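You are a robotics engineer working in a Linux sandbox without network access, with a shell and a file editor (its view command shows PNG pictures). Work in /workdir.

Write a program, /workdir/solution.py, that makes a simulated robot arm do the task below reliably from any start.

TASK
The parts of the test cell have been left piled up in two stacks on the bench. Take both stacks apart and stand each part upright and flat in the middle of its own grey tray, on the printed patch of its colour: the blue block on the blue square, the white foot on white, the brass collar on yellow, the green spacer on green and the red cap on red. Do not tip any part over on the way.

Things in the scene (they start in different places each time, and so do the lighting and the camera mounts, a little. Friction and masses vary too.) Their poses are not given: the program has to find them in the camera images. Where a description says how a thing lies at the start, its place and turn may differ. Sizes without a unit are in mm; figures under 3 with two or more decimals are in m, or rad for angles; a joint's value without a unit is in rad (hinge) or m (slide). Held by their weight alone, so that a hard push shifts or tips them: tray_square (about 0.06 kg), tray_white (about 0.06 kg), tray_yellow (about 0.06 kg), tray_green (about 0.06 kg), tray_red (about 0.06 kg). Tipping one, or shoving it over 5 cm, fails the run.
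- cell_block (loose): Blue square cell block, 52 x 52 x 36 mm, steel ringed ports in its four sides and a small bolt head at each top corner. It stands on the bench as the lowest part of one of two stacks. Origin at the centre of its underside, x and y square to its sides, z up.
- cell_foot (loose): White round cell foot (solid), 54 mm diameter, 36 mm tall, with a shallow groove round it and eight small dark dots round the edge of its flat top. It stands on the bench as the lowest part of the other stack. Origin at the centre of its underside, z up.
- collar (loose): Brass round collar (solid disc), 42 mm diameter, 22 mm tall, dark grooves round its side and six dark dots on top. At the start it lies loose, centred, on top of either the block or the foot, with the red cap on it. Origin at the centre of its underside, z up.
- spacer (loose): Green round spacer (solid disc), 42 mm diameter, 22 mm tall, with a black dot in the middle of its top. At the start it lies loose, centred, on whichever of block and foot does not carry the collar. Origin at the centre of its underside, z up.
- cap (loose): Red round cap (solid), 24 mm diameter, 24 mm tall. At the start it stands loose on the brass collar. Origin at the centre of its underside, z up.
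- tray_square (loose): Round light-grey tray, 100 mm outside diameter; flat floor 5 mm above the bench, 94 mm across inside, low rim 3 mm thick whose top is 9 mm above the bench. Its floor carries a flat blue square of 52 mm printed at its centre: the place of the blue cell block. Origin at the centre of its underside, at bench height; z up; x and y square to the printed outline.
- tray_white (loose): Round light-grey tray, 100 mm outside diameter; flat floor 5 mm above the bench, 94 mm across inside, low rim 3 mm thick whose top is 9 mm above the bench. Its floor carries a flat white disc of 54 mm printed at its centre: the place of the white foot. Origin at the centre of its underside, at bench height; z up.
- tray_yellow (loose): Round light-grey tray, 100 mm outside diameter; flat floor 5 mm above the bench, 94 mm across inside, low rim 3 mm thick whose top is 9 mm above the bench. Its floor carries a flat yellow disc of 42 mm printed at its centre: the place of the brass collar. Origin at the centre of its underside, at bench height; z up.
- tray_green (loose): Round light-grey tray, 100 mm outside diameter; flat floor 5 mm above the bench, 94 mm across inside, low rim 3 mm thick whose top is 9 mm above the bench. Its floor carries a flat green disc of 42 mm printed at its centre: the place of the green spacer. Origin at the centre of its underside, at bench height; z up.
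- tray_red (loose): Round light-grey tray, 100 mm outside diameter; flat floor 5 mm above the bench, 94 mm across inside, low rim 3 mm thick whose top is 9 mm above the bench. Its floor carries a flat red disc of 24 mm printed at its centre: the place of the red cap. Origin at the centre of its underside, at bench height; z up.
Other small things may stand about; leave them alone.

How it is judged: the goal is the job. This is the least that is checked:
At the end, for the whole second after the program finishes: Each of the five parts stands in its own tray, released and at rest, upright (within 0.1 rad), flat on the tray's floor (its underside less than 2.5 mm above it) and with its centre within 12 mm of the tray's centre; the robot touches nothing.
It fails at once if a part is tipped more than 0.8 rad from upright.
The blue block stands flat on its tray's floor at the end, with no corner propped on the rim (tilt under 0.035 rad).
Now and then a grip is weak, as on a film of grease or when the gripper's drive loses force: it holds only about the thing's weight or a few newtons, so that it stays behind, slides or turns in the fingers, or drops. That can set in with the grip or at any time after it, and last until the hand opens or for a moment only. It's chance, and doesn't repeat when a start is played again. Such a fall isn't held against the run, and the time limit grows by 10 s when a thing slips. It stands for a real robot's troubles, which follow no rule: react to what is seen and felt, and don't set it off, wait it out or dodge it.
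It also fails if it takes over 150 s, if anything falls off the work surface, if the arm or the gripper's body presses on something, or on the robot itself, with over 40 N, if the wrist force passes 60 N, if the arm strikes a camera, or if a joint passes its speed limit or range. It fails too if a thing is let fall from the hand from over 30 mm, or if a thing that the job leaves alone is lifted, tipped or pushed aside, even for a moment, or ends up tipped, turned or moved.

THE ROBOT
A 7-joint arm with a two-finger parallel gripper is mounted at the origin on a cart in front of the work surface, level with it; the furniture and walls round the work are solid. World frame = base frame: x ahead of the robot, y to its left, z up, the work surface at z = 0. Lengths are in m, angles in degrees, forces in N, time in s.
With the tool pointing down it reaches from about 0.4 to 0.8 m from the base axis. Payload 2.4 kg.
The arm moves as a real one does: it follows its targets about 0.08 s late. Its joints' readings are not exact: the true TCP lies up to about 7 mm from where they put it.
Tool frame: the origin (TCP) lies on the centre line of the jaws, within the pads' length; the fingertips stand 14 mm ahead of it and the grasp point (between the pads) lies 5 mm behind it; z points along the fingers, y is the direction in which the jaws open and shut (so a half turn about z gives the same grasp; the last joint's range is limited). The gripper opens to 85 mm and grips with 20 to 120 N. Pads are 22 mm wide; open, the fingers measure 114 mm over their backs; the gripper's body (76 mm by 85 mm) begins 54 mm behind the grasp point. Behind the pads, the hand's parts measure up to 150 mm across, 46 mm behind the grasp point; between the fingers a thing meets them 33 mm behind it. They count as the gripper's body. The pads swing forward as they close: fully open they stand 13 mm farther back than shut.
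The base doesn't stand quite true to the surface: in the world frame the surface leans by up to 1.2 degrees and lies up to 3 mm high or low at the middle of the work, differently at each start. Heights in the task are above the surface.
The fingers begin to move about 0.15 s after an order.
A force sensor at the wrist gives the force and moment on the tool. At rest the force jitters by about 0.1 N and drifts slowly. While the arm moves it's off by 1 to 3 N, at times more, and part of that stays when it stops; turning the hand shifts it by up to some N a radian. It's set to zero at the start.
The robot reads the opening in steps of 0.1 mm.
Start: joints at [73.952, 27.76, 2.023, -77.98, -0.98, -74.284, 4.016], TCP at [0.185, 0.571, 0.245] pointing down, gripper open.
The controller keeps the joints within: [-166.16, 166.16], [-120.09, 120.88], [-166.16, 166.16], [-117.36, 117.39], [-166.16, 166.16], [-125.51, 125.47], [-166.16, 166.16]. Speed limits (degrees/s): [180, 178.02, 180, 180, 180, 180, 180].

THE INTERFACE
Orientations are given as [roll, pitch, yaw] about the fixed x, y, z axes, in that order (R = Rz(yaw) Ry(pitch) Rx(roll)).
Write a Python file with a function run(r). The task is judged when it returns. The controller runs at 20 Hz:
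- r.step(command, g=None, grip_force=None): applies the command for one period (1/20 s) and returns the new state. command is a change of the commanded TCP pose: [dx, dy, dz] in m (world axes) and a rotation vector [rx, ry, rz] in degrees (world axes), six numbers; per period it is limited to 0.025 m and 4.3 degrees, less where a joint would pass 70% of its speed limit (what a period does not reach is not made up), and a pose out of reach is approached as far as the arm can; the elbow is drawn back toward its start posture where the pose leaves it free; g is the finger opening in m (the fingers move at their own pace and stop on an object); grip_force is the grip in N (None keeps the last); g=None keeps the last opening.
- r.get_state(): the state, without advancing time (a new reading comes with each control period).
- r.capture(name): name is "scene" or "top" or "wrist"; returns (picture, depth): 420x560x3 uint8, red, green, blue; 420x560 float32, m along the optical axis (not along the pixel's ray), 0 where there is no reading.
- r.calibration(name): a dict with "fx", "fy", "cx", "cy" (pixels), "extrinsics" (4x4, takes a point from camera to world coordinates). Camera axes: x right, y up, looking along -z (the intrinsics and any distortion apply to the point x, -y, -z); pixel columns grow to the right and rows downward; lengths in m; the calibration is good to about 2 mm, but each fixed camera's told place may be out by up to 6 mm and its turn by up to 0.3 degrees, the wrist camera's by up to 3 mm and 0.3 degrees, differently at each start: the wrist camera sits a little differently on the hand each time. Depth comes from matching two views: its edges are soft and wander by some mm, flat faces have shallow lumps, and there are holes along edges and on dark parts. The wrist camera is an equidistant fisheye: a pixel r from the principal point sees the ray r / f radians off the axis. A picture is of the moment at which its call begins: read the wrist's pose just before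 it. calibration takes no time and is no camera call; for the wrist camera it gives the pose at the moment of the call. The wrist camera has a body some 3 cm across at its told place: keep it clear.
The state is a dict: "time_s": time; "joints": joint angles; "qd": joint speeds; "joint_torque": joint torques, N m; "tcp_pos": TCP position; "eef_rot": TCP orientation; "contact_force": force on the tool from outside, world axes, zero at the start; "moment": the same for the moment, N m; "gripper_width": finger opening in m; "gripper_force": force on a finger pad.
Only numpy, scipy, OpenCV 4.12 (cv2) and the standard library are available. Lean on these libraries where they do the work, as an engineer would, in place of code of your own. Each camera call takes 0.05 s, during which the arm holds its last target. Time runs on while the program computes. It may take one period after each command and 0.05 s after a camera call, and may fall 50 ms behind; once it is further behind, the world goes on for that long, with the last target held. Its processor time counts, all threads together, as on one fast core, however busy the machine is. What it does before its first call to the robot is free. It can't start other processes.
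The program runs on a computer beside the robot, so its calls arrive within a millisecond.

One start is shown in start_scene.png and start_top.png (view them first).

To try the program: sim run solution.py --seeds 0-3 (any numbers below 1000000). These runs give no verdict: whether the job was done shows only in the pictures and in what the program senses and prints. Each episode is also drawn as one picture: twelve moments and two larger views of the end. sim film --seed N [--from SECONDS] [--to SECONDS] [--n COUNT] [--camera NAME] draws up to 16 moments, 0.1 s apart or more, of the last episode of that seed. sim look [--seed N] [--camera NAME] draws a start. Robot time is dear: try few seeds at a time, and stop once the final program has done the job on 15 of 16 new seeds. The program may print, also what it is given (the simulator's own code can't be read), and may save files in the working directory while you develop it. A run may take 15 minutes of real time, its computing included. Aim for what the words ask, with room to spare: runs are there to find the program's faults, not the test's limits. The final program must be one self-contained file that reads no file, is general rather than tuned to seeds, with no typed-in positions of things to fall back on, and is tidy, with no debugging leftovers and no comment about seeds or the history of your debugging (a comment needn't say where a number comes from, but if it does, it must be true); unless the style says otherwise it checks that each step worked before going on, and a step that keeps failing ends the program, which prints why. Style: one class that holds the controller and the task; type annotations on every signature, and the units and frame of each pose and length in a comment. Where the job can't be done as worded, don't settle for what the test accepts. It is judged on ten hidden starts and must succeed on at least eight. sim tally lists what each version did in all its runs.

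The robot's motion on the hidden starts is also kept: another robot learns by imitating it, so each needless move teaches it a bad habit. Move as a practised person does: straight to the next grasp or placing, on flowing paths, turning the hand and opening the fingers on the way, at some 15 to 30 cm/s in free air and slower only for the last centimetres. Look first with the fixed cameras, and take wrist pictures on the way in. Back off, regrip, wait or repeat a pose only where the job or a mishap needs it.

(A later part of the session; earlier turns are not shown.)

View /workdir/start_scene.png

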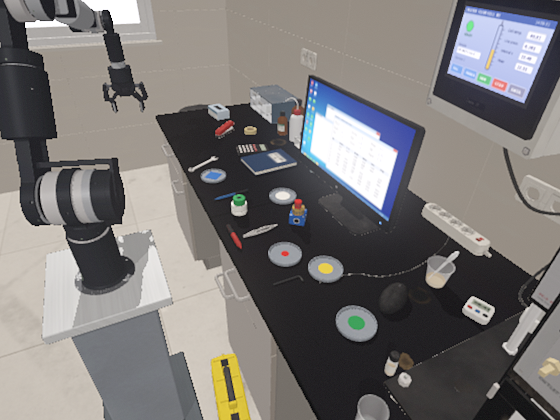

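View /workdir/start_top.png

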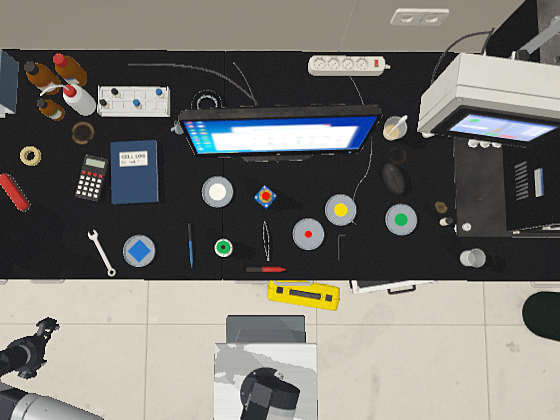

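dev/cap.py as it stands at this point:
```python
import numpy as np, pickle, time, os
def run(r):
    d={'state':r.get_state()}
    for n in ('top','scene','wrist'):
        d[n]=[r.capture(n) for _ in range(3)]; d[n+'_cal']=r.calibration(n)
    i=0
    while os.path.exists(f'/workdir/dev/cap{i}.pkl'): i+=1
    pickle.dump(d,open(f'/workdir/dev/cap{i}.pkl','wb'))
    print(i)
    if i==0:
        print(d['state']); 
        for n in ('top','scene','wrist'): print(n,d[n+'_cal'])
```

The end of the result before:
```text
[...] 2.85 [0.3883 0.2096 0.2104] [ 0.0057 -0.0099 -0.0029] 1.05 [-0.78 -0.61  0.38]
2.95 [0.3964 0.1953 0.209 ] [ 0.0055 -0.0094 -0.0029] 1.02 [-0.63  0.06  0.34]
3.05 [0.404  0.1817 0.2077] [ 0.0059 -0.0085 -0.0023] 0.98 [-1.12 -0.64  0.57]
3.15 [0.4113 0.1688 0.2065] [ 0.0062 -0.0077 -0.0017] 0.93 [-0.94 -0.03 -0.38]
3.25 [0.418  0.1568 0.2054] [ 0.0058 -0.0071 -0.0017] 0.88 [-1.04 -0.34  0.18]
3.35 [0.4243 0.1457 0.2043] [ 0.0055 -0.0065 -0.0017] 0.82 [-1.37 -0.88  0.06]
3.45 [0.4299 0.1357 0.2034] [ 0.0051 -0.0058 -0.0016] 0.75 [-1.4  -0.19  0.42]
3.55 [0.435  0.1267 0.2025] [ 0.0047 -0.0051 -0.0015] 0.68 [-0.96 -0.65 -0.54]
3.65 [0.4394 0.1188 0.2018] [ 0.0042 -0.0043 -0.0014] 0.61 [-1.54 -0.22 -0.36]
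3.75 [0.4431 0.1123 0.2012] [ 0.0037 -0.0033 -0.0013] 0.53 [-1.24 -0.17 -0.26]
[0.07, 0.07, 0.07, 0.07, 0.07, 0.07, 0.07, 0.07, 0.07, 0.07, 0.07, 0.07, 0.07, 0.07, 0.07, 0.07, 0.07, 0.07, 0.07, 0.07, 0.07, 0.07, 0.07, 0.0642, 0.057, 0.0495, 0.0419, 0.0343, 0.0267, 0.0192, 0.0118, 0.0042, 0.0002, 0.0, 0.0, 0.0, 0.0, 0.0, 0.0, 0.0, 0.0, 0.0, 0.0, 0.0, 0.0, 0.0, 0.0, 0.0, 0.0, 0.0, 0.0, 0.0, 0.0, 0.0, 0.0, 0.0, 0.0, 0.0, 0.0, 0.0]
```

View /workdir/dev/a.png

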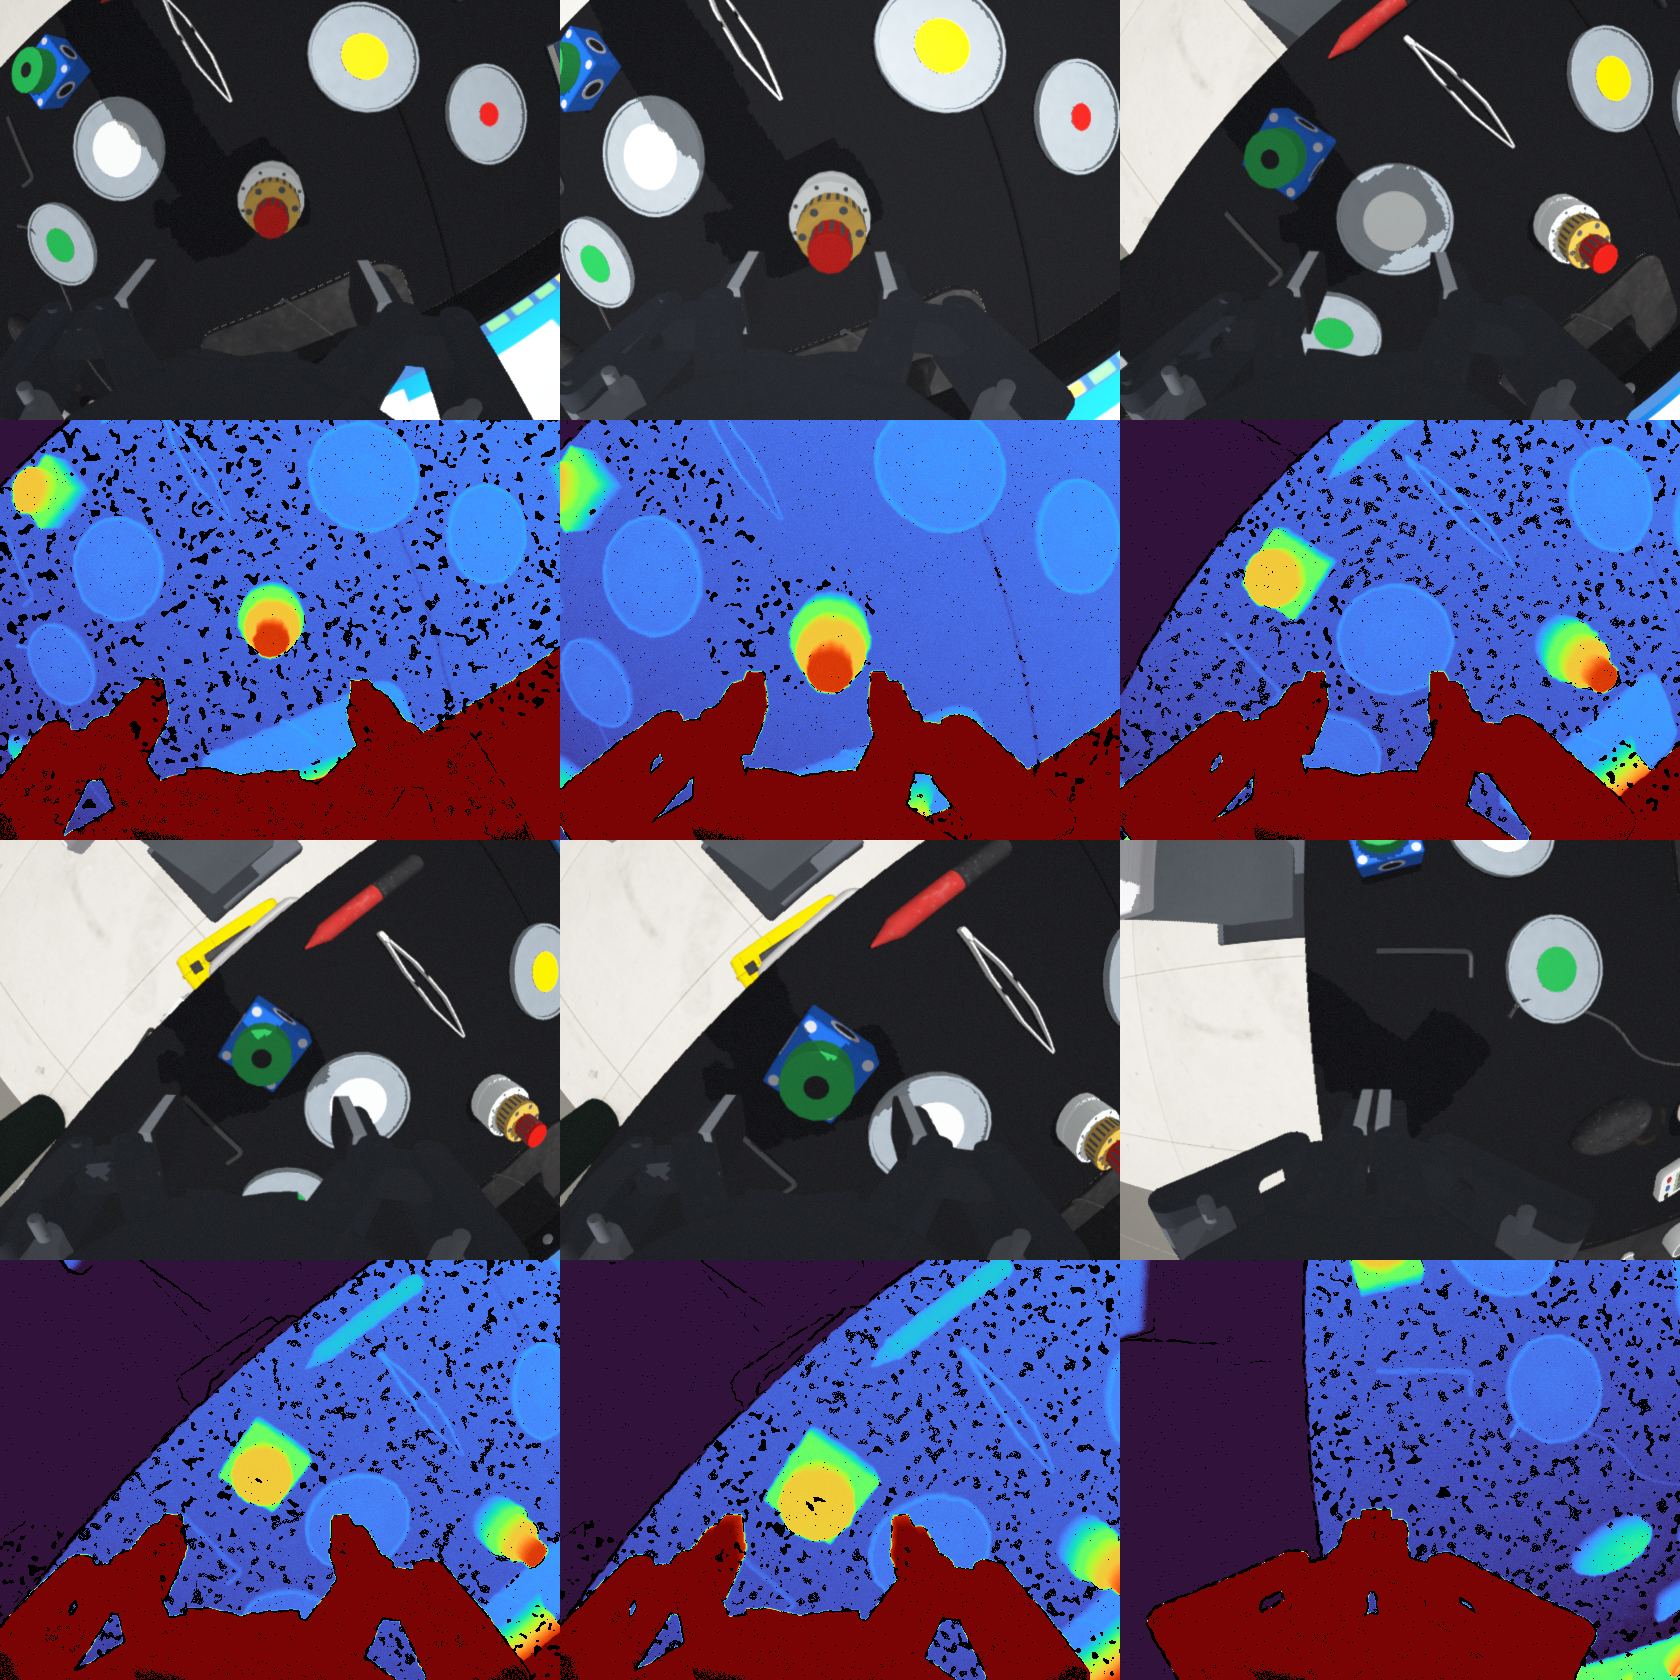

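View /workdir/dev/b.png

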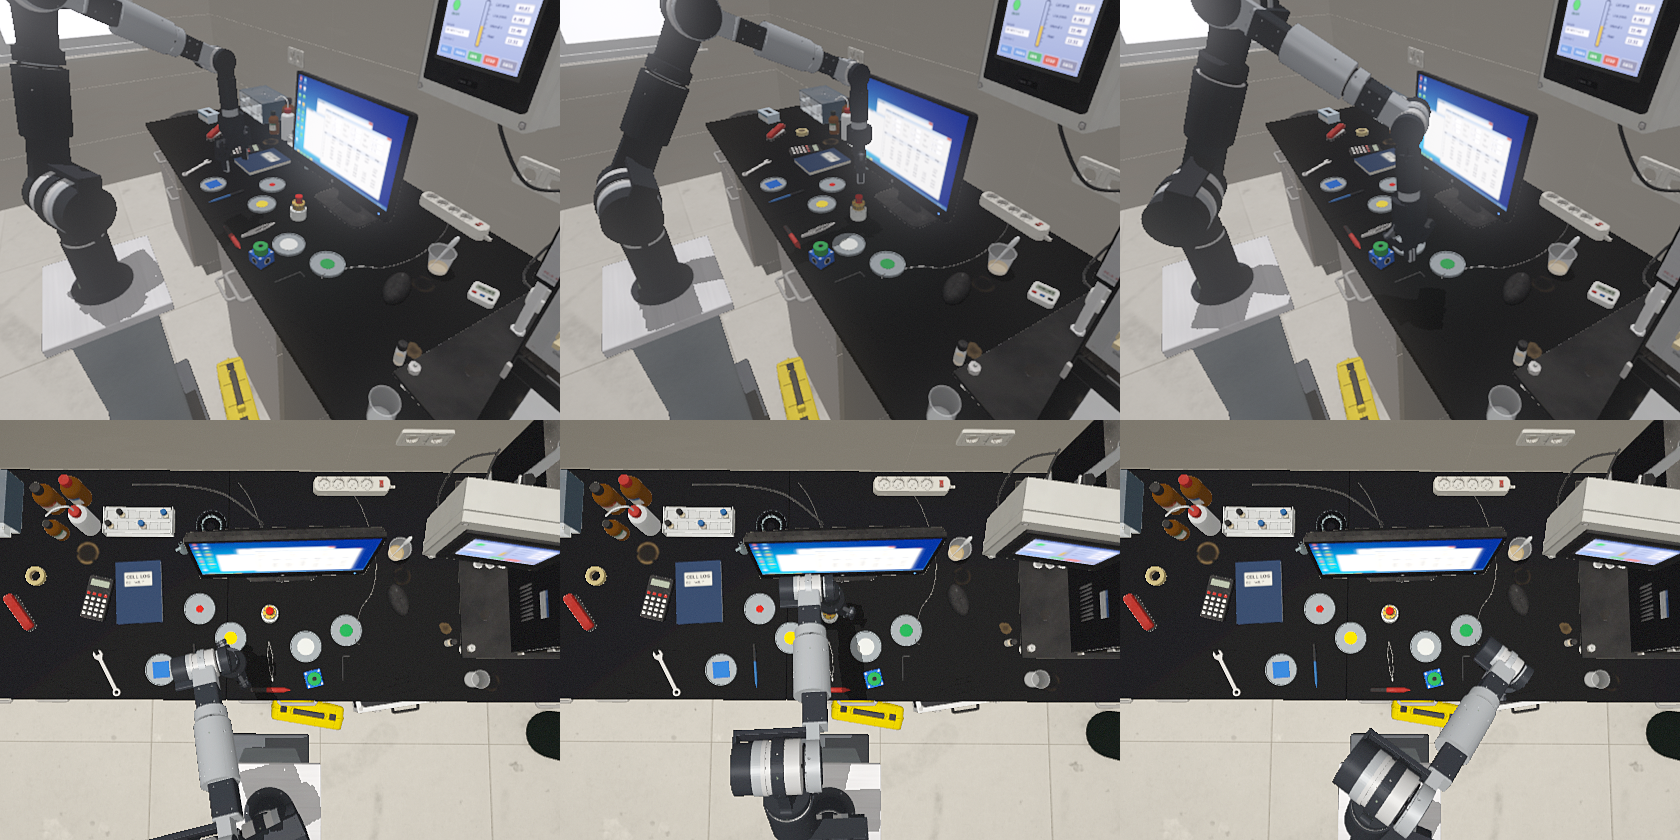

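```bash
cd /workdir; cat > solution.py <<'E'
"""Take two stacks of test-cell parts apart and stand each part in its own tray.

Lengths are in m, angles in degrees, forces in N and times in s throughout.

Frames
  world: the robot's base frame.
  bench: the world frame, tilted and lifted so that the bench top is z = 0.
  hand:  origin at the TCP, x toward the wrist camera, y along the jaws' travel, z up the arm.
A pose is [x, y, z, roll, pitch, yaw] of the hand frame in the bench frame, so that
roll = pitch = 0 is the hand pointing straight down at the bench.
"""
from __future__ import annotations

from itertools import permutations
from types import SimpleNamespace as Record
from typing import Any

import cv2
import numpy as np
from scipy.ndimage import gaussian_filter1d
from scipy.optimize import least_squares, linear_sum_assignment
from scipy.spatial import cKDTree
from scipy.spatial.transform import Rotation

# Size of each part (m), its own colour and the colour of its tray's patch.
PARTS = {
    "cap": Record(width=0.024, height=0.024, colour="red", patch="red"),
    "collar": Record(width=0.042, height=0.022, colour="yellow", patch="yellow"),
    "spacer": Record(width=0.042, height=0.022, colour="green", patch="green"),
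    "foot": Record(width=0.054, height=0.036, colour="white", patch="white"),
    "block": Record(width=0.052, height=0.036, colour="blue", patch="blue"),
}
# Lowest and highest OpenCV HSV of each colour, with hue shifted so that red does not wrap.
HUE_SHIFT = 20
COLOURS = {
    "red": ((8, 120, 50), (29, 255, 255)),
    "yellow": ((33, 80, 50), (56, 255, 255)),
    "green": ((70, 80, 40), (106, 255, 255)),
    "blue": ((118, 110, 50), (140, 255, 255)),
    "white": ((0, 0, 85), (180, 60, 255)),
}
TRAY_RADIUS, TRAY_FLOOR, TRAY_RIM = 0.050, 0.005, 0.009  # m; heights above the bench
REACH = (0.36, 0.82)  # m from the base axis: where things are looked for

PERIOD = 0.05  # s
CRUISE, NEAR_SPEED, TOUCH_SPEED = 0.28, 0.07, 0.015  # m/s
ACCELERATION = 0.8  # m/s^2
TURN_RATE = 65.0  # degrees/s
WRIST_RANGE = 156.0  # degrees that the hand may turn either way from the arm's heading
BEND = np.array([0.035, 0.080])  # m: height and length of a path's rounded corners

MAX_OPENING, FINGER_GAP = 0.085, 0.013  # m: full opening; room on each side of a part
GRIP_FORCE, TOUCH_FORCE = 45.0, 2.5  # N
MAX_TRIES = 4

# The hand as spheres [x, y, z, radius] (m, hand frame): fingers, knuckles, body and camera.
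HAND = np.array(
    [[0, side * y, z, radius] for side in (-1, 1)
     for y, z, radius in ((0.040, 0.000, 0.012), (0.045, 0.025, 0.018), (0.057, 0.051, 0.021),
                          (0.040, 0.080, 0.024))]
    + [[0, 0, 0.100, 0.043], [0.069, -0.012, 0.128, 0.022]])
FLIP = Rotation.from_euler("x", 180, degrees=True)  # between the tool frame and the hand frame


class Unstacker:
    """Finds the parts and trays, plans the order of work and drives the arm."""

    def __init__(self, robot: Any) -> None:
        self.robot = robot
        self.state = robot.get_state()
        self.bench = np.eye(4)  # takes bench-frame points to the world frame (m)
        self.pose = np.zeros(6)  # the commanded pose
        self.path = np.empty((0, 6))  # poses still to be commanded, one per period
        self.opening = MAX_OPENING  # the commanded finger opening (m)
        self.rays: dict[str, np.ndarray] = {}  # per camera: pixel rays at unit depth
        # A part's or tray's `at` is the centre of its underside or floor (m, bench frame);
        # its `yaw` (degrees, bench frame) matters only for the square ones.
        self.parts: dict[str, Record] = {}
        self.trays: dict[str, Record] = {}
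        self.under: dict[str, str] = {}  # which part each stacked part stands on
        self.clutter = np.empty((0, 3))  # points on everything else (m, bench frame)
        self.todo = set(PARTS)
        self.released: str | None = None  # the part just let go and not yet checked

    # ------------------------------------------------------------------ cameras

    def look(self, camera: str) -> Record:
        """Take a picture. `points` (m) and `pose` (4x4, m) are in the bench frame."""
        lens = self.robot.calibration(camera)
        self.state = self.robot.get_state()
        hand = self.measured_pose()
        picture, depth = self.robot.capture(camera)
        if camera not in self.rays:
            row, column = np.indices(depth.shape, dtype=np.float32)
            x, y = (column - lens["cx"]) / lens["fx"], (lens["cy"] - row) / lens["fy"]
            angle = np.hypot(x, y) + 1e-9
            stretch = np.tan(angle) / angle if camera == "wrist" else 1.0
            self.rays[camera] = np.dstack([x * stretch, y * stretch, -np.ones_like(x)]).astype(np.float32)
        pose = np.linalg.inv(self.bench) @ lens["extrinsics"]
        points = cv2.transform(self.rays[camera] * depth[..., None], pose[:3])
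        points[depth == 0] = np.nan
        hsv = cv2.cvtColor(picture, cv2.COLOR_RGB2HSV)
        hsv[..., 0] = (hsv[..., 0] + HUE_SHIFT) % 180
        return Record(camera=camera, lens=lens, pose=pose, hand=hand, hsv=hsv, points=points)

    @staticmethod
    def coloured(view: Record, colour: str) -> np.ndarray:
        """Mask of the pixels of a colour."""
        return cv2.inRange(view.hsv, *COLOURS[colour]) > 0

    @staticmethod
    def sample(view: Record, image: np.ndarray, points: np.ndarray) -> np.ndarray:
        """Read an image where a 2-D grid of points (m, bench frame) appears; NaN off its edge."""
        x, y, z = np.moveaxis((points - view.pose[:3, 3]) @ view.pose[:3, :3], -1, 0)
        off_axis = np.hypot(x, y) + 1e-9
        scale = np.arctan2(off_axis, -z) / off_axis if view.camera == "wrist" else -1 / z
        column = view.lens["cx"] + view.lens["fx"] * x * scale
        row = view.lens["cy"] - view.lens["fy"] * y * scale
        return cv2.remap(image.astype(np.float32), column.astype(np.float32), row.astype(np.float32),
                         cv2.INTER_LINEAR, borderValue=(np.nan,) * 4)

    @staticmethod
    def spokes(centre: np.ndarray, radii: np.ndarray, axes: np.ndarray = np.eye(3)) -> np.ndarray:
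        """Polar grid [direction, radius] in the x-y plane of `axes` (m, bench frame)."""
        angle = np.linspace(0, 2 * np.pi, 120, endpoint=False)
        directions = np.column_stack([np.cos(angle), np.sin(angle)]) @ axes[:, :2].T
        return centre + directions[:, None] * radii[:, None]

    @staticmethod
    def outline(grid: np.ndarray, inside: np.ndarray, outside: np.ndarray) -> np.ndarray:
        """The points of a polar grid (m) where a spoke first passes from inside to outside."""
        first_out = outside.argmax(axis=1)
        before = inside & (np.arange(grid.shape[1]) < first_out[:, None])
        last_in = grid.shape[1] - 1 - before[:, ::-1].argmax(axis=1)
        clear = np.flatnonzero(before.any(axis=1) & (first_out - last_in <= 5))
        return (grid[clear, last_in[clear]] + grid[clear, first_out[clear]]) / 2

    @staticmethod
    def fit_outline(edge: np.ndarray, start: np.ndarray, width: float, square: bool) -> Record | None:
        """Fit a circle or square of known width to 2-D edge points, from a centre `start` (m)."""
        def misfit(fit: np.ndarray) -> np.ndarray:
            offset = (edge - fit[:2]) @ [1, 1j] * np.exp(-1j * fit[2])
            size = np.maximum(abs(offset.real), abs(offset.imag)) if square else abs(offset)
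            return size - width / 2

        if len(edge) < 25:
            return None
        turns = np.radians(np.arange(0, 90, 10))
        guess = min((np.append(start, turn) for turn in turns), key=lambda g: np.abs(misfit(g)).sum())
        fit = least_squares(misfit, guess, loss="soft_l1", f_scale=0.0007, x_scale=[1, 1, 40], max_nfev=20)
        if np.mean(abs(fit.fun) < 0.0025) < 0.65:
            return None
        return Record(centre=fit.x[:2], yaw=np.degrees(fit.x[2]), res=np.median(fit.fun), n=len(edge))

    @staticmethod
    def fit_plane(points: np.ndarray, bands: tuple[float, ...]) -> np.ndarray:
        """Fit z = a x + b y + c to points (m), keeping those within ever narrower bands (m)."""
        design = np.column_stack([points[:, :2], np.ones(len(points))]).astype(float)
        plane = np.array([0, 0, np.median(points[:, 2])])
        for band in bands:
            near = abs(design @ plane - points[:, 2]) < band
            plane = np.linalg.lstsq(design[near], points[near, 2], rcond=None)[0]
        return plane

    @staticmethod
    def plane_axes(plane: np.ndarray) -> np.ndarray:
        """The least rotation (3x3) that takes the z axis to a plane's normal."""
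        return Rotation.align_vectors([[-plane[0], -plane[1], 1]], [[0, 0, 1]])[0].as_matrix()

    def see_tray(self, view: Record, near: np.ndarray) -> np.ndarray | None:
        """Centre of the floor of the tray at about `near` (both m, bench frame)."""
        at = near.copy()
        radii = np.arange(0.025, 0.075, 0.0005)
        for _ in range(2):
            grid = self.spokes(at + [0, 0, 0.002], radii)
            value = self.sample(view, cv2.medianBlur(view.hsv[..., 2], 3), grid)
            height = self.sample(view, view.points[..., 2], grid)
            covered = height > at[2] + 0.014
            if np.isfinite(value[:, -1]).sum() < 30:
                return None
            dark = np.nanmedian(value[:, -1]) + 40
            inside, outside = (value > dark) & ~covered, (value <= dark) & ~covered & (radii > 0.034)
            fit = self.fit_outline(self.outline(grid, inside, outside)[:, :2], at[:2], 2 * TRAY_RADIUS, False)
            floor = height[inside & (radii < 0.043) & np.isfinite(height)]
            if fit is None or len(floor) < 50:
                return None
            at[:2] = fit.centre
            if view.camera == "wrist":
                at[2] = np.median(floor)
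        self.dbg = fit
        return at

    def see_part(self, view: Record, name: str, near: np.ndarray, slack: float = 0.025) -> Record | None:
        """Find a part by its flat top, within `slack` of `near` (m, bench frame).

        Gives `at` (centre of its underside, m), `up` (its axis), `tilt` and `yaw` (degrees).
        """
        part = PARTS[name]
        colour = self.coloured(view, part.colour)
        points = view.points[colour]
        points = points[(np.linalg.norm(points[:, :2] - near[:2], axis=1) < part.width * 0.7 + slack)
                        & (abs(points[:, 2] - near[2] - part.height) < 0.018)]
        if len(points) < 150:
            return None
        points = points[points[:, 2] > np.percentile(points[:, 2], 35)]
        centre = np.median(points, axis=0)
        points = points[np.linalg.norm(points[:, :2] - centre[:2], axis=1) < part.width * 0.42]
        if len(points) < 60:
            return None
        plane = self.fit_plane(points, (0.02, 0.003, 0.0015))
        centre[2] = plane @ [*centre[:2], 1]
        axes = self.plane_axes(plane)
        grid = self.spokes(centre, np.arange(0.2 * part.width, 1.1 * part.width, 0.0005), axes)
        height = (self.sample(view, view.points, grid) - centre) @ axes[:, 2]
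        own = self.sample(view, colour, grid) > 0.5
        edge = self.outline(grid, own & (height > -0.003), height < -0.003)
        fit = self.fit_outline(((edge - centre) @ axes)[:, :2], np.zeros(2), part.width, name == "block")
        if fit is None:
            return None
        self.dbg = fit
        return Record(at=centre + axes @ [*fit.centre, -part.height], up=axes[:, 2], yaw=fit.yaw,
                      tilt=np.degrees(np.arccos(axes[2, 2])))

    # ------------------------------------------------------------------ survey

    @staticmethod
    def in_reach(points: np.ndarray) -> np.ndarray:
        """Mask of the points (m, bench frame) that lie ahead of the robot and within its reach."""
        return (points[..., 0] > REACH[0]) & (np.hypot(points[..., 0], points[..., 1]) < REACH[1])

    def survey(self) -> None:
        """Find the bench, the trays, the stacks and the obstacles with the fixed cameras."""
        top = self.look("top")
        level = top.points[self.in_reach(top.points) & (abs(top.points[..., 2]) < 0.03)]
        plane = self.fit_plane(level[::5], (0.02, 0.008, 0.005, 0.004))
        self.bench[:3, :3], self.bench[2, 3] = self.plane_axes(plane), plane[2]
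        to_bench = np.linalg.inv(self.bench)
        top.pose, top.points = to_bench @ top.pose, cv2.transform(top.points, to_bench[:3])
        self.pose = self.measured_pose()
        self.find_trays(top)
        self.find_stacks(top)
        cloud = np.vstack([view.points.reshape(-1, 3) for view in (top, self.look("scene"))])
        cloud = cloud[(cloud[:, 0] > REACH[0]) & (cloud[:, 0] < 0.9) & (abs(cloud[:, 1]) < 0.75)
                      & (cloud[:, 2] > 0.016) & (cloud[:, 2] < 0.35)]
        for base in ("block", "foot"):
            cloud = cloud[np.linalg.norm(cloud[:, :2] - self.parts[base].at[:2], axis=1) > 0.055]
        cells, count = np.unique(np.round(cloud / 0.008), axis=0, return_counts=True)
        self.clutter = cells[count >= 2] * 0.008

    def find_trays(self, top: Record) -> None:
        """Find the five bright discs on the bench and tell them apart by their patches."""
        cell = 0.003  # m
        grid = np.moveaxis(np.mgrid[REACH[0] - 0.06:REACH[1]:cell, -REACH[1]:REACH[1]:cell], 0, -1)
        grid = np.dstack([grid, np.full(grid.shape[:2], TRAY_FLOOR)])
        grey = self.coloured(top, "white") & ~(abs(top.points[..., 2]) > 0.025)
        radius = np.hypot(*np.mgrid[-21:22, -21:22]) * cell
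        ring, halo = (radius > 0.037) & (radius < 0.047), (radius > 0.053) & (radius < 0.062)
        score = cv2.filter2D(np.nan_to_num(self.sample(top, grey, grid)), -1, ring / ring.sum() - halo / halo.sum())
        score[~self.in_reach(grid)] = 0
        centres = []
        for _ in PARTS:
            best = np.unravel_index(score.argmax(), score.shape)
            if score[best] < 0.5:
                raise RuntimeError("the top camera does not show five trays")
            refined = self.see_tray(top, grid[best])
            centres.append(grid[best] if refined is None else refined)
            score[np.linalg.norm(grid - grid[best], axis=2) < 1.6 * TRAY_RADIUS] = 0
        masks = [self.coloured(top, part.patch) for part in PARTS.values()]
        match = np.array([[self.sample(top, mask, self.spokes(centre, np.array([0.002, 0.006]))).mean()
                           for centre in centres] for mask in masks])
        for name, row, column in zip(PARTS, *linear_sum_assignment(match, maximize=True)):
            if match[row, column] < 0.4:
                raise RuntimeError(f"no tray shows the patch for the {name}")
            self.trays[name] = Record(at=centres[column], yaw=0.0)
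        self.trays["block"].yaw = self.square_yaw(top, self.trays["block"].at)

    def square_yaw(self, top: Record, centre: np.ndarray) -> float:
        """Turn (degrees) of the blue square about `centre` (m, bench frame), from its corners."""
        grid = self.spokes(centre, np.arange(0.025, 0.038, 0.001))
        blue = self.sample(top, self.coloured(top, "blue"), grid)
        corners = (blue * np.exp(4j * np.angle((grid - centre)[..., :2] @ [1, 1j]))).sum()
        return float(np.degrees(np.angle(corners)) / 4 + 45)

    def find_stacks(self, top: Record) -> None:
        """Find each stack by its uppermost part, and see which of the two stands on the block."""
        base, middle = PARTS["block"].height, PARTS["collar"].height
        for name, z in (("spacer", base), ("cap", base + middle)):
            summit = z + PARTS[name].height
            mask = self.coloured(top, PARTS[name].colour)
            raised = self.in_reach(top.points) & (abs(top.points[..., 2] - summit) < 0.025)
            labels = cv2.connectedComponents(mask.astype(np.uint8))[1]
            votes = np.bincount(labels[mask & raised], minlength=1)
            if votes.max() < 10:
                raise RuntimeError(f"the top camera does not show the {name}")
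            ray = top.pose[:3, :3] @ self.rays["top"][labels == votes.argmax()].mean(axis=0)
            eye = top.pose[:3, 3]
            at = eye + ray * (z + PARTS[name].height * 0.6 - eye[2]) / ray[2]
            self.parts[name] = Record(at=np.append(at[:2], z), yaw=0.0)
        self.parts["collar"] = Record(at=self.parts["cap"].at - [0, 0, middle], yaw=0.0)
        blue = {name: self.sample(top, self.coloured(top, "blue"),
                                  self.spokes(self.parts[name].at, np.array([0.024, 0.028]))).mean()
                for name in ("collar", "spacer")}
        on_foot, on_block = sorted(blue, key=blue.get)
        self.under = {"cap": "collar", on_block: "block", on_foot: "foot"}
        self.parts["foot"] = Record(at=self.parts[on_foot].at - [0, 0, base], yaw=0.0)
        self.parts["block"] = Record(at=self.parts[on_block].at - [0, 0, base],
                                     yaw=self.square_yaw(top, self.parts[on_block].at))

    # ------------------------------------------------------------------ planning

    @staticmethod
    def tip_depth(opening: float) -> float:
        """How far the fingertips stand below the TCP (m) at an opening (m)."""
        return 0.014 - 0.0575 + float(np.sqrt(0.0575 ** 2 - (opening / 2 - 0.0057) ** 2))

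    def grip_height(self, name: str) -> float:
        """Height of the TCP above a part's underside when gripping it (m)."""
        part = PARTS[name]
        return 0.28 * part.height + self.tip_depth(part.width)

    def part_points(self, places: dict[str, np.ndarray]) -> np.ndarray:
        """Points on the top edges of parts standing at `places` (both m, bench frame)."""
        rims = [self.spokes(at + [0, 0, PARTS[name].height],
                            np.array([PARTS[name].width * (0.7 if name == "block" else 0.5)]))[::6, 0]
                for name, at in places.items()]
        return np.vstack([np.empty((0, 3)), *rims])

    @staticmethod
    def crowding(obstacles: cKDTree, tcp: np.ndarray, yaws: np.ndarray) -> np.ndarray:
        """Cost, per yaw (degrees), of the hand's nearness to obstacles at `tcp` (m, bench frame)."""
        turns = Rotation.from_euler("z", yaws[:, None], degrees=True).as_matrix()
        centres = tcp + np.einsum("nij,sj->nsi", turns, HAND[:, :3])
        gap = (obstacles.query(centres, distance_upper_bound=0.075)[0] - HAND[:, 3]).min(axis=1)
        return (np.maximum(0.025 - gap, 0) / 0.005) ** 2

    def best_order(self) -> tuple[str, ...]:
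        """The shortest way through the remaining parts that always takes a stack's top."""
        def length(order: tuple[str, ...]) -> float:
            if any(order.index(upper) > order.index(lower) for upper, lower in self.under.items()
                   if upper in order and lower in order):
                return np.inf
            starts = [self.pose[:3]] + [self.trays[name].at for name in order]
            return sum(np.linalg.norm(self.parts[name].at - at) for name, at in zip(order, starts))

        return min(permutations(sorted(self.todo)), key=length)

    def plan(self) -> list[tuple[str, float, float]]:
        """List (part, yaw at the pick, yaw at the tray) in degrees: little turning, much room."""
        order = self.best_order()
        places = {name: part.at for name, part in self.parts.items()}
        clutter = cKDTree(self.clutter)
        yaws, cost, last, stages = self.pose[5:], np.zeros(1), self.pose[:3], []
        for name in order:
            del places[name]
            others = cKDTree(self.part_points({other: at for other, at in places.items()
                                               if np.linalg.norm(at[:2] - self.parts[name].at[:2]) > 0.015}))
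            for site in (self.parts[name], self.trays[name]):
                tcp = site.at + [0, 0, self.grip_height(name)]
                options = site.yaw + np.arange(-360, 361, 90 if name == "block" else 6)
                options = options[abs(options - np.degrees(np.arctan2(tcp[1], tcp[0]))) < WRIST_RANGE]
                total = cost + ((options[:, None] - yaws) / 45) ** 2
                for share in (0.2, 0.5, 0.8):
                    passing = np.arange(-240, 241, 10.0)
                    tight = self.crowding(clutter, last + share * (tcp - last) + [0, 0, 0.05], passing)
                    total += np.interp(yaws + share * (options[:, None] - yaws), passing, tight) / 3
                cost = (total.min(axis=1) + self.crowding(others, tcp, options)
                        + np.maximum(self.crowding(clutter, tcp, options),
                                     self.crowding(clutter, tcp + [0, 0, 0.05], options)))
                stages.append((options, total.argmin(axis=1)))
                yaws, last = options, tcp
            places[name] = self.trays[name].at
        choice, chosen = int(cost.argmin()), []
        self.dbg = cost.min()
        for options, came_from in reversed(stages):
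            chosen.insert(0, float(options[choice]))
            choice = came_from[choice]
        return list(zip(order, chosen[::2], chosen[1::2]))

    def safe_height(self, goal: np.ndarray, name: str) -> float:
        """Height (m, bench frame) of the tallest thing under the hand on its way to `goal` with or for a part."""
        points = np.vstack([self.clutter[self.clutter[:, 2] < 0.07],
                            self.part_points({other: part.at for other, part in self.parts.items()
                                              if other != name})])
        way, offset = goal[:2] - self.pose[:2], points[:, :2] - self.pose[:2]
        along = np.clip(offset @ way / (way @ way + 1e-9), 0, 1)
        aside = np.linalg.norm(offset - along[:, None] * way, axis=1)
        own_site = np.linalg.norm(offset, axis=1) < 0.04
        return max(points[(aside < 0.055) & ~own_site, 2].max(initial=TRAY_RIM),
                   points[aside < 0.095, 2].max(initial=0) - 0.04)

    def route(self, goal: np.ndarray, leave: float, enter: float, gentle: float = NEAR_SPEED) -> None:
        """Lay a path to the pose `goal`: up to the TCP height `leave`, over, and down from `enter`.

        Heights are in m in the bench frame; the corners are rounded above them.
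        `gentle` is the speed over the last centimetres (m/s).
        """
        start, end = self.pose[:3], goal[:3]
        rising = leave + BEND[0] > start[2] + 0.005
        first = np.append(start[:2], leave + BEND[0]) if rising else start
        second = np.append(end[:2], max(enter, end[2]) + BEND[0])
        span = np.linalg.norm(second - first) + 1e-9
        bend = (second - first) * min(BEND[1] / span, 0.5)
        u = np.linspace(0, 1, 25)[:, None]
        corners = [(np.append(start[:2], max(leave, start[2])), first, first + bend)] if rising else []
        corners.append((second - bend, second, second - [0, 0, BEND[0]]))
        knots = np.vstack([start, *[(1 - u) ** 2 * a + 2 * u * (1 - u) * b + u ** 2 * c for a, b, c in corners], end])
        reach = np.append(0, np.linalg.norm(np.diff(knots, axis=0), axis=1).cumsum())
        turn_from, turn_to = reach[1] if rising else 0.0, reach[-12]
        self.schedule(knots, goal, (turn_from, turn_to), gentle)

    def schedule(self, knots: np.ndarray, goal: np.ndarray, turning: tuple[float, float], gentle: float) -> None:
        """Time a line through `knots` (m, bench frame), turning to `goal` over a stretch of it (m)."""
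        reach = np.append(0, np.linalg.norm(np.diff(knots, axis=0), axis=1).cumsum())
        s = np.linspace(0, reach[-1] + 1e-6, int(reach[-1] / 0.001) + 5)
        ds = s[1]
        points = np.column_stack([np.interp(s, reach, axis) for axis in knots.T])
        share = np.clip((s - turning[0]) / (turning[1] - turning[0] + 1e-9), 0, 1)
        share = 0.5 * share + 0.5 * share ** 2 * (3 - 2 * share)
        angles = self.pose[3:] + share[:, None] * (goal[3:] - self.pose[3:])
        curvature = np.linalg.norm(gaussian_filter1d(np.gradient(np.gradient(points, ds, axis=0), ds, axis=0),
                                                     4, axis=0), axis=1)
        limit = np.minimum.reduce([
            np.where(s > s[-1] - 0.012, gentle, CRUISE),
            np.sqrt(1.3 * ACCELERATION / (curvature + 1e-6)),
            TURN_RATE / (np.linalg.norm(np.gradient(angles, ds, axis=0), axis=1) + 1e-6)])
        limit[[0, -1]] = 0
        ramp = 2 * ACCELERATION * s
        speed = np.sqrt(np.maximum(np.minimum(np.minimum.accumulate(limit ** 2 - ramp) + ramp,
                                              np.minimum.accumulate((limit ** 2 + ramp)[::-1])[::-1] - ramp), 0))
        time = np.append(0, (2 * ds / (speed[1:] + speed[:-1])).cumsum())
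        ticks = np.arange(0, time[-1] + 2 * PERIOD, PERIOD)
        poses = np.column_stack([np.interp(ticks, time, axis) for axis in np.hstack([points, angles]).T])
        self.path = gaussian_filter1d(poses, 0.8, axis=0, mode="nearest")
        self.path[-1] = poses[-1]

    def go_straight(self, goal: np.ndarray, gentle: float = NEAR_SPEED) -> None:
        """Lay a straight path to the pose `goal`, ending at the speed `gentle` (m/s)."""
        self.schedule(np.array([self.pose[:3], goal[:3]]), goal,
                      (0.0, float(np.linalg.norm(goal[:3] - self.pose[:3]))), gentle)

    def retarget(self, goal: np.ndarray) -> None:
        """Bend the rest of the path smoothly so that it ends at the pose `goal`."""
        change = goal - self.path[-1]
        periods = int(max(6, np.linalg.norm(change[:3]) / 0.002, abs(change[3:]).max() / 1.5))
        self.path = np.vstack([self.path, np.tile(self.path[-1], (max(periods - len(self.path), 0), 1))])
        share = np.minimum(np.arange(1, len(self.path) + 1) / periods, 1)[:, None]
        self.path = self.path + share ** 2 * (3 - 2 * share) * change

    # ------------------------------------------------------------------ motion

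    @staticmethod
    def attitude(pose: np.ndarray) -> Rotation:
        """Rotation from the hand frame to the bench frame at a pose."""
        return Rotation.from_euler("xyz", pose[3:], degrees=True)

    def measured_pose(self) -> np.ndarray:
        """The pose that the joints report, with its yaw within half a turn of the commanded one."""
        tilt = Rotation.from_matrix(self.bench[:3, :3]).inv()
        tool = Rotation.from_euler("xyz", self.state["eef_rot"], degrees=True)
        angles = (tilt * tool * FLIP).as_euler("xyz", degrees=True)
        angles[2] += 360 * np.round((self.pose[5] - angles[2]) / 360)
        return np.append(tilt.apply(self.state["tcp_pos"] - self.bench[:3, 3]), angles)

    def command(self, pose: np.ndarray) -> None:
        """Command a pose for one period."""
        turn = (self.attitude(pose) * self.attitude(self.pose).inv()).as_rotvec(degrees=True)
        move = np.append(self.bench[:3, :3] @ (pose[:3] - self.pose[:3]), self.bench[:3, :3] @ turn)
        self.state = self.robot.step(move, self.opening, GRIP_FORCE)
        self.pose = pose.copy()

    def advance(self) -> None:
        """Command the next pose of the path, or hold still at its end."""
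        pose, self.path = (self.path[0] if len(self.path) else self.pose), self.path[1:]
        self.command(pose)

    def glance(self) -> Record:
        """Take a wrist picture on the move, spreading the period it takes over its neighbours."""
        if len(self.path) > 3:
            self.command(self.path[:2].mean(axis=0))
            self.path = self.path[2:]
        return self.look("wrist")

    def distance_left(self) -> float:
        """Level distance to the end of the path (m)."""
        return float(np.linalg.norm(self.path[-1, :2] - self.pose[:2])) if len(self.path) else 0.0

    # ------------------------------------------------------------------ the task

    def check_released(self) -> None:
        """While rising from the part just let go, see that it stands in the middle of its tray."""
        name, self.released = self.released, None
        part = self.parts[name]
        while len(self.path) > 4 and self.pose[2] < part.at[2] + PARTS[name].height + 0.022:
            self.advance()
        view = self.glance()
        seen, tray = self.see_part(view, name, part.at), self.see_tray(view, self.trays[name].at)
        print(name, "check", seen and ((seen.at - (self.trays[name].at if tray is None else tray)).round(4), round(seen.tilt, 1), round((seen.yaw - self.trays[name].yaw + 45) % 90 - 45, 1)), tray is not None)

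    def pick(self, name: str, yaw: float) -> bool:
        """Go to a part and close on it with the hand at about `yaw` (degrees, bench frame)."""
        part, size = self.parts[name], PARTS[name]
        goal = np.array([*part.at + [0, 0, self.grip_height(name)], 0, 0, yaw])
        over = self.safe_height(goal, name) + self.tip_depth(0.03)
        leave = max(over, self.pose[2] + 0.025) if self.released else over
        self.route(goal, leave, max(over, part.at[2] + size.height + 0.028))
        if self.released:
            self.check_released()
        while len(self.path) > 4 and self.distance_left() > 0.2:
            self.advance()
        self.opening = min(size.width + 2 * FINGER_GAP, MAX_OPENING)
        while len(self.path) > 4 and self.distance_left() > 0.022:
            self.advance()
        seen = self.see_part(self.glance(), name, part.at)
        if seen is None:
            return False
        print(name, "seen", (seen.at - part.at).round(4), round(seen.tilt, 1), round((seen.yaw - yaw + 45) % 90 - 45, 1), self.dbg)
        shift = seen.at - part.at
        lower = name
        while lower in self.under:
            lower = self.under[lower]
            self.parts[lower].at = self.parts[lower].at + shift
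        part.at = seen.at
        goal[:3] += shift
        if name == "block":
            goal[5] += (seen.yaw - yaw + 45) % 90 - 45
        self.retarget(goal)
        while len(self.path) > 2:
            self.advance()
        self.opening = 0.0
        for _ in range(30):
            width = self.state["gripper_width"]
            self.advance()
            if self.state["gripper_force"] > 1 and width - self.state["gripper_width"] < 0.0004:
                break
        print(name, "grip", self.state["gripper_width"], self.state["gripper_force"], (self.measured_pose() - self.pose).round(4))
        return abs(self.state["gripper_width"] - size.width) < 0.005

    def holding(self, name: str) -> bool:
        """Whether the fingers still stand as far apart as the part is wide."""
        return self.state["gripper_width"] > PARTS[name].width - 0.004

    def place(self, name: str, yaw: float) -> bool:
        """Carry the gripped part to its tray and set it down with the hand at `yaw` (degrees)."""
        tray, hang = self.trays[name], self.grip_height(name)
        goal = np.array([*tray.at + [0, 0, hang], 0, 0, yaw])
        over = self.safe_height(goal, name) + hang
        self.route(goal, max(over, self.pose[2] + 0.005), max(over, goal[2] + 0.022))
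        while len(self.path) > 4 and self.distance_left() > 0.022:
            self.advance()
            if not self.holding(name):
                return False
        view = self.glance()
        hand = self.attitude(view.hand)
        held = self.see_part(view, name, view.hand[:3] - [0, 0, hang], 0.008)
        d = self.dbg
        floor = self.see_tray(view, tray.at)
        if held is None or floor is None:
            print("held", held, "floor", floor)
            return False
        offset = hand.inv().apply(held.at - view.hand[:3])
        print(name, "held", (offset + [0, 0, hang]).round(4), round(held.tilt, 1), d, "tray", (floor - tray.at).round(4), self.dbg)
        tray.at = floor
        goal[:3] = floor - self.attitude(goal).apply(offset) + [0, 0, 0.002]
        self.retarget(goal)
        loads = []
        while len(self.path) > 2:
            self.advance()
            loads.append(self.state["contact_force"][2])
            if not self.holding(name):
                return False
        free = np.median(loads[-6:])
        self.path = self.path[:0]
        while self.state["contact_force"][2] < free + TOUCH_FORCE and self.pose[2] > goal[2] - 0.006:
            self.command(self.pose - [0, 0, TOUCH_SPEED * PERIOD, 0, 0, 0])
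        print(name, "touch", round(self.pose[2] - goal[2] + 0.002, 4), round(self.state["contact_force"][2] - free, 1))
        self.opening = min(PARTS[name].width + 0.020, MAX_OPENING)
        for _ in range(20):
            self.advance()
            if self.state["gripper_width"] > PARTS[name].width + 0.008:
                break
        self.parts[name].at, self.released = floor.copy(), name
        self.under.pop(name, None)
        self.todo.remove(name)
        return True

    def run(self) -> None:
        """Do the job."""
        self.survey()
        jobs = self.plan()
        print(jobs, self.dbg, self.robot.get_state()["time_s"])
        for name, pick_yaw, place_yaw in jobs:
            if not (self.pick(name, pick_yaw) and self.place(name, place_yaw)):
                for _ in range(20):
                    self.command(self.pose)
                self.look("wrist")
                raise RuntimeError(f"failed on {name}")
        self.go_straight(self.pose + [0, 0, 0.08, 0, 0, 0], CRUISE)
        self.check_released()
        while len(self.path):
            self.advance()


def run(r: Any) -> None:
    """Entry point."""
    try:
        Unstacker(r).run()
    except RuntimeError as error:
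        print(f"Stopped: {error}")
E
cat > dev/off.py <<'E'
import sys,pickle,time,numpy as np
sys.path.insert(0,'/workdir')
import solution as S
class F:
    def __init__(s,d): s.d=d
    def get_state(s): return s.d['state']
    def calibration(s,n): return s.d[n+'_cal']
    def capture(s,n): return s.d[n][0]
for i in range(8):
    u=S.Unstacker(F(pickle.load(open(f'dev/cap{i}.pkl','rb'))));t=time.process_time();u.survey();t1=time.process_time();p=u.plan();t2=time.process_time()
    print(i,round(t1-t,2),round(t2-t1,2),len(u.clutter),u.under,[(n,round(a),round(b)) for n,a,b in p],round(u.dbg,1))
    print('  ',{k:(v.at.round(3).tolist(),round(v.yaw)) for k,v in u.parts.items() if k in('block','foot')},{k:(v.at[:2].round(3).tolist(),round(v.yaw)) for k,v in u.trays.items()})
u=S.Unstacker(F(pickle.load(open(f'dev/cap0.pkl','rb'))));u.survey()
log,shots=pickle.load(open('dev/w.pkl','rb'))
for n,s,c,im in shots:
    if n!='wrist':continue
    u.robot=F({'state':s,'wrist_cal':c,'wrist':[im]});t=time.process_time();v=u.look('wrist');print(v.hand.round(3),round(time.process_time()-t,3))
    for k in('cap','spacer'):
        t=time.process_time();r=u.see_part(v,k,u.parts[k].at)
        if r: print('   ',k,r.at.round(4),round(r.tilt,1),u.dbg.res.round(4),u.dbg.n,round(time.process_time()-t,3))
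    for k in u.trays:
        t=time.process_time();r=u.see_tray(v,u.trays[k].at)
        if r is not None: print('    tray',k,r.round(4),u.dbg.res.round(4),u.dbg.n,round(time.process_time()-t,3))
E
OMP_NUM_THREADS=1 OPENBLAS_NUM_THREADS=1 python3 dev/off.py
```

```text
0 0.13 0.02 6836 {'cap': 'collar', 'spacer': 'block', 'collar': 'foot'} [('cap', 126, 144), ('collar', 126, 90), ('foot', 60, 48), ('spacer', 36, 24), ('block', 14, 5)] 3.3
   {'foot': ([0.625, 0.004, 0.0], 0), 'block': ([0.418, -0.134, 0.0], 14)} {'cap': ([0.642, 0.229], 0), 'collar': ([0.548, 0.128], 0), 'spacer': ([0.573, -0.241], 0), 'foot': ([0.521, -0.111], 0), 'block': ([0.446, 0.348], 5)}
1 0.11 0.02 6234 {'cap': 'collar', 'spacer': 'block', 'collar': 'foot'} [('spacer', 36, -6), ('cap', -36, -42), ('block', -49, -61), ('collar', -42, -42), ('foot', -42, -42)] 2.8
   {'foot': ([0.64, -0.189, 0.0], 0), 'block': ([0.45, 0.145, 0.0], 41)} {'cap': ([0.475, 0.421], 0), 'collar': ([0.584, 0.068], 0), 'spacer': ([0.609, -0.305], 0), 'foot': ([0.576, -0.073], 0), 'block': ([0.54, -0.451], 29)}
2 0.11 0.02 7749 {'cap': 'collar', 'collar': 'block', 'spacer': 'foot'} [('spacer', 90, 102), ('cap', 114, 132), ('collar', 150, 150), ('foot', 114, 78), ('block', 39, 71)] 6.4
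   {'foot': ([0.465, 0.456, 0.0], 0), 'block': ([0.604, -0.029, 0.0], 39)} {'cap': ([0.588, -0.259], 0), 'collar': ([0.652, 0.19], 0), 'spacer': ([0.489, 0.116], 0), 'foot': ([0.506, -0.092], 0), 'block': ([0.478, -0.419], 71)}
3 0.11 0.02 7658 {'cap': 'collar', 'spacer': 'block', 'collar': 'foot'} [('spacer', 138, 144), ('cap', 150, 150), ('collar', 144, 108), ('block', 73, 123), ('foot', 150, 150)] 31.0
   {'foot': ([0.639, 0.015, 0.0], 0), 'block': ([0.647, -0.21, 0.0], 73)} {'cap': ([0.617, 0.262], 0), 'collar': ([0.506, -0.445], 0), 'spacer': ([0.549, 0.126], 0), 'foot': ([0.458, 0.407], 0), 'block': ([0.547, -0.103], 33)}
4 0.12 0.03 7086 {'cap': 'collar', 'collar': 'block', 'spacer': 'foot'} [('spacer', 78, 78), ('cap', 78, 84), ('collar', 90, 96), ('block', 97, 119), ('foot', 114, 114)] 3.2
   {'foot': ([0.454, -0.384, 0.0], 0), 'block': ([0.54, -0.167, 0.0], 7)} {'cap': ([0.422, 0.154], 0), 'collar': ([0.575, 0.132], 0), 'spacer': ([0.443, 0.431], 0), 'foot': ([0.639, 0.269], 0), 'block': ([0.634, -0.244], 29)}
5 0.12 0.02 6929 {'cap': 'collar', 'spacer': 'block', 'collar': 'foot'} [('spacer', 84, 90), ('cap', 102, 114), ('collar', 126, 138), ('block', 136, 102), ('foot', 102, 102)] 1.0
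   {'foot': ([0.545, -0.209, 0.0], 0), 'block': ([0.58, 0.196, 0.0], 46)} {'cap': ([0.46, -0.126], 0), 'collar': ([0.629, 0.07], 0), 'spacer': ([0.453, -0.423], 0), 'foot': ([0.428, 0.413], 0), 'block': ([0.479, 0.118], 12)}
6 0.11 0.03 6702 {'cap': 'collar', 'spacer': 'block', 'collar': 'foot'} [('spacer', 78, 84), ('block', 86, 134), ('cap', 168, 150), ('collar', 168, 162), ('foot', 168, 114)] 33.0
   {'foot': ([0.669, 0.145, 0.0], 0), 'block': ([0.462, 0.17, 0.0], 86)} {'cap': ([0.619, -0.043], 0), 'collar': ([0.562, 0.1], 0), 'spacer': ([0.427, -0.131], 0), 'foot': ([0.453, -0.371], 0), 'block': ([0.606, -0.239], 44)}
7 0.12 0.02 7012 {'cap': 'collar', 'collar': 'block', 'spacer': 'foot'} [('spacer', 84, 96), ('cap', 108, 138), ('foot', 132, 120), ('collar', 108, 102), ('block', 96, 81)] 2.0
   {'foot': ([0.53, 0.333, 0.0], 0), 'block': ([0.44, -0.406, 0.0], 6)} {'cap': ([0.656, 0.214], 0), 'collar': ([0.522, 0.138], 0), 'spacer': ([0.623, -0.242], 0), 'foot': ([0.613, -0.003], 0), 'block': ([0.509, -0.11], 81)}
[4.51000e-01 1.03000e-01 1.91000e-01 3.96000e-01 5.60000e-01 1.20024e+02] 0.006
    tray cap [ 0.6343  0.2335 -0.0012] 0.0013 120 0.01
    tray collar [ 5.430e-01  1.322e-01 -1.000e-04] 0.0006 120 0.008
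    tray foot [ 5.172e-01 -1.028e-01  5.000e-04] -0.0 69 0.008
    tray block [0.4385 0.3483 0.0008] 0.0 37 0.008
[6.2000e-01 6.0000e-03 1.5200e-01 6.5800e-01 2.2900e-01 1.5507e+02] 0.004
    cap [0.6225 0.0111 0.0527] 0.2 -0.0009 115 0.005
    spacer [ 0.4205 -0.1272  0.0325] 1.2 -0.0011 117 0.006
    tray cap [0.6368 0.2341 0.    ] 0.0013 120 0.009
    tray collar [0.5449 0.1333 0.0007] 0.0004 120 0.009
    tray foot [ 0.5207 -0.1063  0.0009] 0.0009 120 0.007
[6.20e-01 5.00e-03 1.02e-01 6.69e-01 2.15e-01 1.55e+02] 0.003
    cap [0.6227 0.011  0.0524] 0.3 -0.0006 120 0.005
    spacer [ 0.4238 -0.1192  0.0248] 16.5 -0.0002 40 0.006
    tray cap [ 6.366e-01  2.326e-01 -3.000e-04] 0.0014 110 0.009
    tray collar [5.455e-01 1.330e-01 4.000e-04] 0.0003 90 0.008
    tray foot [ 0.5209 -0.1061  0.0006] 0.0013 120 0.007
[ 5.00000e-01 -9.80000e-02  1.33000e-01  5.55000e-01  3.67000e-01
  1.39955e+02] 0.003
    cap [0.6219 0.0089 0.0519] 1.0 -0.0009 102 0.005
    spacer [ 0.4194 -0.1296  0.0321] 0.5 -0.001 119 0.006
    tray collar [5.446e-01 1.316e-01 3.000e-04] 0.0014 120 0.009
    tray foot [ 5.207e-01 -1.070e-01  3.000e-04] 0.0003 114 0.007
[ 4.19000e-01 -1.29000e-01  1.34000e-01  5.70000e-01  4.02000e-01
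  1.39983e+02] 0.003
    cap [0.6205 0.0078 0.0516] 2.9 -0.0008 107 0.005
    spacer [ 0.4179 -0.1299  0.0318] 0.2 -0.001 119 0.005
    tray collar [5.422e-01 1.285e-01 1.000e-04] 0.0001 83 0.008
    tray spacer [ 0.5709 -0.2326  0.    ] -0.0001 46 0.008
    tray foot [ 5.192e-01 -1.070e-01  2.000e-04] 0.0005 97 0.007
[ 4.19000e-01 -1.30000e-01  8.40000e-02  5.66000e-01  4.29000e-01
  1.40001e+02] 0.003
    spacer [ 0.4181 -0.1304  0.0314] 0.2 -0.0009 113 0.006
    tray collar [5.413e-01 1.274e-01 3.000e-04] -0.0 42 0.007
    tray foot [ 5.186e-01 -1.069e-01 -2.000e-04] 0.0001 81 0.007
[ 0.419 -0.298  0.146  0.096  0.651 90.003] 0.004
    tray spacer [ 0.5729 -0.2377 -0.    ] 0.0008 120 0.008
    tray foot [ 0.5187 -0.1104  0.001 ] 0.0002 50 0.007
```

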